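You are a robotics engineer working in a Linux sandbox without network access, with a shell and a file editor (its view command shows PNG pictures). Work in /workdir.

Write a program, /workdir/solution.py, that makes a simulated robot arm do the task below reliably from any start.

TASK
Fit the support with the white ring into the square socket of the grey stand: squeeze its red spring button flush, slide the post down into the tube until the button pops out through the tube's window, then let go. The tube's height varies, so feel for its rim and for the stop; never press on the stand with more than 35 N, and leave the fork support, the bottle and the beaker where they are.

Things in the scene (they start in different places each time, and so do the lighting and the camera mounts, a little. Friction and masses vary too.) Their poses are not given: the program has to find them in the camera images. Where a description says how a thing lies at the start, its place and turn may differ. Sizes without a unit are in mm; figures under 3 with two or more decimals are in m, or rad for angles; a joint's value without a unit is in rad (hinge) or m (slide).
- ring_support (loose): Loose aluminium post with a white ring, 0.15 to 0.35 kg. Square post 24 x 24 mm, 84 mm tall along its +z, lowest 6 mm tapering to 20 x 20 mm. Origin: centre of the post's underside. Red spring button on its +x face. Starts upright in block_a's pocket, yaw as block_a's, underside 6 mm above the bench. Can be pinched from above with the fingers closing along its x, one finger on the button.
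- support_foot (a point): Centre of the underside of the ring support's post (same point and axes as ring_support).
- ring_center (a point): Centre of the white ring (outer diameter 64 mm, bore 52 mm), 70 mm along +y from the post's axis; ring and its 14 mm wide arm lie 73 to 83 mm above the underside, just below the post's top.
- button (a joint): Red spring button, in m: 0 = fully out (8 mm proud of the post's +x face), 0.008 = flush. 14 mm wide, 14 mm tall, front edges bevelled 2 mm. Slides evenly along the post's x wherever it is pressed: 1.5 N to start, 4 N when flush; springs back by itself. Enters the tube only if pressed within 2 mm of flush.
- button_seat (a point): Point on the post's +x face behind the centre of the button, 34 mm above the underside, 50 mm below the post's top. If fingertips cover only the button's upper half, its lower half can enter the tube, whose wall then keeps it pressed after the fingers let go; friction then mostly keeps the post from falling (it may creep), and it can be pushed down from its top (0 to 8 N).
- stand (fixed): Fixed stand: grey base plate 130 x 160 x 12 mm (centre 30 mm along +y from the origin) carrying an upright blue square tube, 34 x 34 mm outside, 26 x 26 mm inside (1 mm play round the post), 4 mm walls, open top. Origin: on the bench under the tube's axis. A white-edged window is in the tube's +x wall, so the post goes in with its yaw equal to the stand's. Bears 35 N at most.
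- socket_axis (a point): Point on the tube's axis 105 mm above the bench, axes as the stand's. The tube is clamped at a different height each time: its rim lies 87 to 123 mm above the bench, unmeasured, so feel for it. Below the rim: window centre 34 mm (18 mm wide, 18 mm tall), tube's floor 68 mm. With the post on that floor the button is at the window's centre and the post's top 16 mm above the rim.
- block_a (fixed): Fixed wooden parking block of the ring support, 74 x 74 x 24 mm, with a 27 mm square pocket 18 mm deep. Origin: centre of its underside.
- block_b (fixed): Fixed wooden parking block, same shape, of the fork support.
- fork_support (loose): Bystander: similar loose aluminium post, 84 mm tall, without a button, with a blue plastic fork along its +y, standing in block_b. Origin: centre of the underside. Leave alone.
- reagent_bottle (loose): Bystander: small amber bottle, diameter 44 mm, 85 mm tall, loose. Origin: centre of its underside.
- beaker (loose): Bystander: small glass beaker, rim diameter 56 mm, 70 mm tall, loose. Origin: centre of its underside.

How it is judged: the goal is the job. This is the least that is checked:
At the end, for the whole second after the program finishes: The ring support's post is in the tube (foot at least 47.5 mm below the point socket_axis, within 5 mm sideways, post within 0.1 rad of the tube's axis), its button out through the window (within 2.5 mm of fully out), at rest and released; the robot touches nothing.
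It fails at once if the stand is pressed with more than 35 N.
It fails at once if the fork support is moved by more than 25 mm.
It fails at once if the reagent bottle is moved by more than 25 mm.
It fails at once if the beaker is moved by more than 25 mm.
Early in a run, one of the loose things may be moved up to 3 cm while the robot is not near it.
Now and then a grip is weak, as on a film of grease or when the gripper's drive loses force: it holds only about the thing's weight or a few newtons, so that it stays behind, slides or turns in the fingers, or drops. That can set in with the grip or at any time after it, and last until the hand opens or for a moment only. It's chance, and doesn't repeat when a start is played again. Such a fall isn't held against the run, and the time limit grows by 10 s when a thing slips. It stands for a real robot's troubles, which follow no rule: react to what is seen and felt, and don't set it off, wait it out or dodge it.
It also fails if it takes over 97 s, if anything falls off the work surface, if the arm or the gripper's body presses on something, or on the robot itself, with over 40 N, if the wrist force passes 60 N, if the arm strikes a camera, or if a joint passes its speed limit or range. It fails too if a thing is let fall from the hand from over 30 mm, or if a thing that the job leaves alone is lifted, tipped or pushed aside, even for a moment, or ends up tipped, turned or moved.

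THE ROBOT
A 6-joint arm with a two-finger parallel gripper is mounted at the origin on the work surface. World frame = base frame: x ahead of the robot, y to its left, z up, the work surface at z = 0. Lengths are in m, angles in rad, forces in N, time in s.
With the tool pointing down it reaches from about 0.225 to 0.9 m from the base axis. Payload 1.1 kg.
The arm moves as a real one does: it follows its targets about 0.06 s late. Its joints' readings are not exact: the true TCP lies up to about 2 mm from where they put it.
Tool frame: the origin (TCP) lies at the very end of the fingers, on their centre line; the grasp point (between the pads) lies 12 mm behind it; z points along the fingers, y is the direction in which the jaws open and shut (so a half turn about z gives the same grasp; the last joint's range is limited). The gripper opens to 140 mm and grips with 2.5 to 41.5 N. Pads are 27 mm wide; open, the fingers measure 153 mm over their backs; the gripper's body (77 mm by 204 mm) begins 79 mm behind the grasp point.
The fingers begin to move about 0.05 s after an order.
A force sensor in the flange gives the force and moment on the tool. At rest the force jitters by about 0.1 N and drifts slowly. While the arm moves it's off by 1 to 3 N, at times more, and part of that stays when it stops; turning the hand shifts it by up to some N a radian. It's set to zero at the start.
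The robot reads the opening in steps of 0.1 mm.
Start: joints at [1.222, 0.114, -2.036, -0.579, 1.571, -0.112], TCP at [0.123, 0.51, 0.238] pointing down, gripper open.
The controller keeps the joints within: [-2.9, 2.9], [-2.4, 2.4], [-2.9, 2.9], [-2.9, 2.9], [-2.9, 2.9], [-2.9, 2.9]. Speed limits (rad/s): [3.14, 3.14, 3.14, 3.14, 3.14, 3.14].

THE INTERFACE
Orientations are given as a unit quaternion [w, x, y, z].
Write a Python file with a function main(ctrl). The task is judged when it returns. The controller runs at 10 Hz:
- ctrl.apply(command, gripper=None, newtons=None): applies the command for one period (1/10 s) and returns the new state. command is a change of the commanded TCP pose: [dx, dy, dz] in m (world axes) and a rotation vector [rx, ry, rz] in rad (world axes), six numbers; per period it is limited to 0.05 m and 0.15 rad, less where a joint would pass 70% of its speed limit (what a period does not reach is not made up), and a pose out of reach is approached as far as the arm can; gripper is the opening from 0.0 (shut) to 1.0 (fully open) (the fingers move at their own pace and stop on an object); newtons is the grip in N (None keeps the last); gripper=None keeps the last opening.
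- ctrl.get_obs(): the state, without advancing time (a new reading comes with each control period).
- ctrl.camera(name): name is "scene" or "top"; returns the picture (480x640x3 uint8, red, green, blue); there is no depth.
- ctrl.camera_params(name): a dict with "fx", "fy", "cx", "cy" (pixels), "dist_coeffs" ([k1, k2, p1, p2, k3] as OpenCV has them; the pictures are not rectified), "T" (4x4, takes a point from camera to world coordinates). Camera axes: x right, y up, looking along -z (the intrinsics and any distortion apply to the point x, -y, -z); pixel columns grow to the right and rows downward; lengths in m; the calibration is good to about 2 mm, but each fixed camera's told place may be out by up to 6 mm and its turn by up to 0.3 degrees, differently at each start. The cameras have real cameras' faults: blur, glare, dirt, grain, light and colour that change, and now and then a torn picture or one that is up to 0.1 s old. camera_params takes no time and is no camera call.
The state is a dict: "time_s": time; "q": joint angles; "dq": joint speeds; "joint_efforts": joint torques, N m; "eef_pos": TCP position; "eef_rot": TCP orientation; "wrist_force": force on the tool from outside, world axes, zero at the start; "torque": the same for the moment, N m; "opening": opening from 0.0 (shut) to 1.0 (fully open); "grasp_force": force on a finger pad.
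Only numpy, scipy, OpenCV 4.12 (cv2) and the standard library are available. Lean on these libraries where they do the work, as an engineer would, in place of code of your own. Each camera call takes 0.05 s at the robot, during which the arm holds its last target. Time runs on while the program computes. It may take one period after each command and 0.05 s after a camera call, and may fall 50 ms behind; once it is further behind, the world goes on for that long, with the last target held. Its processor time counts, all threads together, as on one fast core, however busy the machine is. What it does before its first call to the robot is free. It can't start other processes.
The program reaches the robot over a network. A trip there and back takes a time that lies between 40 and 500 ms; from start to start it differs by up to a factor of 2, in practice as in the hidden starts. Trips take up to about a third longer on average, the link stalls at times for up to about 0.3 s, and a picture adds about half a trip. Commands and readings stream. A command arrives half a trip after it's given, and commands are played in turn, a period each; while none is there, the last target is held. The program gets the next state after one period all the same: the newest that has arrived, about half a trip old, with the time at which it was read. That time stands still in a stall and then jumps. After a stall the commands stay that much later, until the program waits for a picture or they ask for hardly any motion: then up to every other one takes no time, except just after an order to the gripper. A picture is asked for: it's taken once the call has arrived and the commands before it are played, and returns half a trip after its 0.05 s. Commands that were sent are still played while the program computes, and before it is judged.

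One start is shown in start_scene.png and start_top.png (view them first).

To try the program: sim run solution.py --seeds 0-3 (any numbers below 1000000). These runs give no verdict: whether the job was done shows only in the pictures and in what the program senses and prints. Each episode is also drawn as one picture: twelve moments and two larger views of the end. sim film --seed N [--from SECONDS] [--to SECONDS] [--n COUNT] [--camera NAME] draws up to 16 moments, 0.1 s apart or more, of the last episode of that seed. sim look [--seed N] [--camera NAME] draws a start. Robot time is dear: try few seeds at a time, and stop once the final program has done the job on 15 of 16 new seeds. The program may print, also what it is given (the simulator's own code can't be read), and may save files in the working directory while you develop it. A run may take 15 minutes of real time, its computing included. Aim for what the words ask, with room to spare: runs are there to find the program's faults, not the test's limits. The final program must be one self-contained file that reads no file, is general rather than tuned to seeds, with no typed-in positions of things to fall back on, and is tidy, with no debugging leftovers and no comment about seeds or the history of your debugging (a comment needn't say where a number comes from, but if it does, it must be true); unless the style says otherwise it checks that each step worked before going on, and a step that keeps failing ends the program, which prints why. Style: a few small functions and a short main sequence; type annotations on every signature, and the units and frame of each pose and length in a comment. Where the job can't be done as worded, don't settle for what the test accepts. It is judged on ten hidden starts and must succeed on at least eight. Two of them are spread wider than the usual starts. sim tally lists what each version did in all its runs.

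View /workdir/start_scene.png

View /workdir/start_top.png

```bash
cd /workdir; ls -la; sim --help; sim run --help; sim look --help; sim film --help; nproc; python3 -V
```

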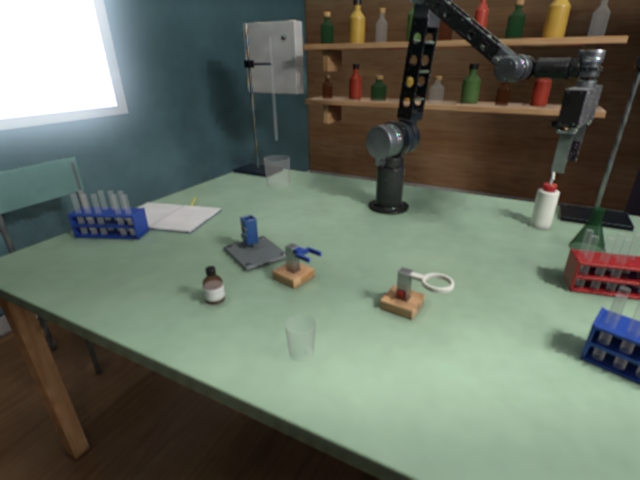

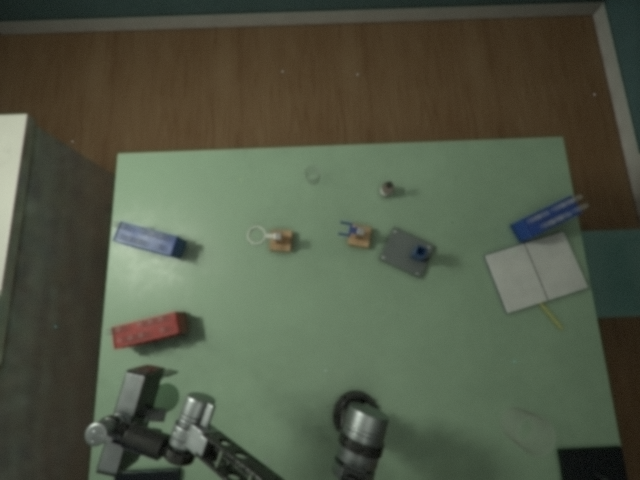

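```text
total 616
drwxr-xr-x  3 agent agent   4096 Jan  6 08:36 .
drwxr-xr-x 23 root  root    4096 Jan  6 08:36 ..
drwxr-xr-x  2 agent agent   4096 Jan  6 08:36 pics
-rw-r--r--  1 agent agent 283473 Jan  1  1970 start_scene.png
-rw-r--r--  1 agent agent 330208 Jan  1  1970 start_top.png
usage: sim [-h] {run,look,film,tally} ...

positional arguments:
  {run,look,film,tally}

options:
  -h, --help            show this help message and exit
usage: sim run [-h] [--seeds SEEDS] [--film] program

positional arguments:
  program

options:
  -h, --help     show this help message and exit
  --seeds SEEDS
  --film
usage: sim look [-h] [--seed SEED] [--camera CAMERA]

options:
  -h, --help       show this help message and exit
  --seed SEED
  --camera CAMERA
usage: sim film [-h] [--seed SEED] [--from START] [--to STOP] [--n N]
                [--camera CAMERA]

options:
  -h, --help       show this help message and exit
  --seed SEED
  --from START
  --to STOP
  --n N
  --camera CAMERA
4
Python 3.13.15
```

```bash
cd /workdir; mkdir -p data; cat > grab.py <<'E'
import numpy as np, pickle, time, os
def main(ctrl):
    o=ctrl.get_obs(); print(o)
    d={'obs':o}
    for n in('scene','top'):
        d[n+'_p']=ctrl.camera_params(n); print(d[n+'_p'])
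        d[n]=[]
        for i in range(4):
            d[n].append(ctrl.camera(n)); print(ctrl.get_obs()['time_s'])
    k=len(os.listdir('data'))
    pickle.dump(d,open(f'data/g{k}.pkl','wb'))
E
sim run grab.py --seeds 0-0; ls data pics; sim look --seed 1; sim tally
```

```text
seed 0: ran (4.2 s)
  peaks (forces smoothed over 0.04 s; joint_speed as a share of its limit): {'wrist_N': 0.03, 'joint_speed': 0.0}
  printed:
    {'time_s': 0.0, 'q': array([ 1.22199829,  0.11381656, -2.03698029, -0.57775807,  1.57080134,
           -0.11200467]), 'dq': array([ 0.00073123, -0.00067891, -0.00177204, -0.00036489, -0.00161249,
           -0.00046972]), 'joint_efforts': array([ 9.59795889e-03, -1.46014089e+01,  1.02388802e+01, -2.15815819e+00,
           -4.56240195e-03,  5.18570872e-03]), 'eef_pos': array([0.12288771, 0.50961137, 0.23771642]), 'eef_rot': array([ 5.88687957e-04,  7.85679684e-01,  6.18632505e-01, -9.54248873e-04]), 'wrist_force': array([0., 0., 0.]), 'torque': array([-4.94620417e-05, -6.95946728e-04,  4.20985413e-04]), 'grasp_force': 0.0, 'opening': 0.9995703236894872}
    {'fx': 381.9, 'fy': 381.9, 'cx': 325.7, 'cy': 241.8, 'dist_coeffs': array([0., 0., 0., 0., 0.]), 'T': array([[-0.45824096, -0.43354235,  0.77592284,  1.26987877],
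           [ 0.88878984, -0.23159536,  0.39549489,  0.40019744],
           [ 0.00823635,  0.8708643 ,  0.49145451,  0.52985953],
           [ 0.        ,  0.        ,  0.        ,  1.        ]])}
    0.2417
    0.6333
    0.975
    1.3417
    {'fx': 347.2266666666667, 'fy': 347.2266666666667, 'cx': 337.18, 'cy': 243.20666666666668, 'dist_coeffs': array([0., 0., 0., 0., 0.]), 'T': array([[-0.02382305,  0.97303669, -0.22941677,  0.31178405],
           [-0.99971346, -0.02372317,  0.0031938 ,  0.02699264],
           [-0.00233481,  0.22942712,  0.97332304,  1.20030605],
           [ 0.        ,  0.        ,  0.        ,  1.        ]])}
    1.7
    2.075
    2.4333
    2.8
1 run
data:
g0.pkl

pics:
picture: /workdir/pics/look_1.png
version 1, grab.py: 1 runs, on seeds 0; peak wrist force 0 N, highest fall 0 mm, largest shift of a thing to be left alone 0 mm
The program as it stands hasn't run.
```

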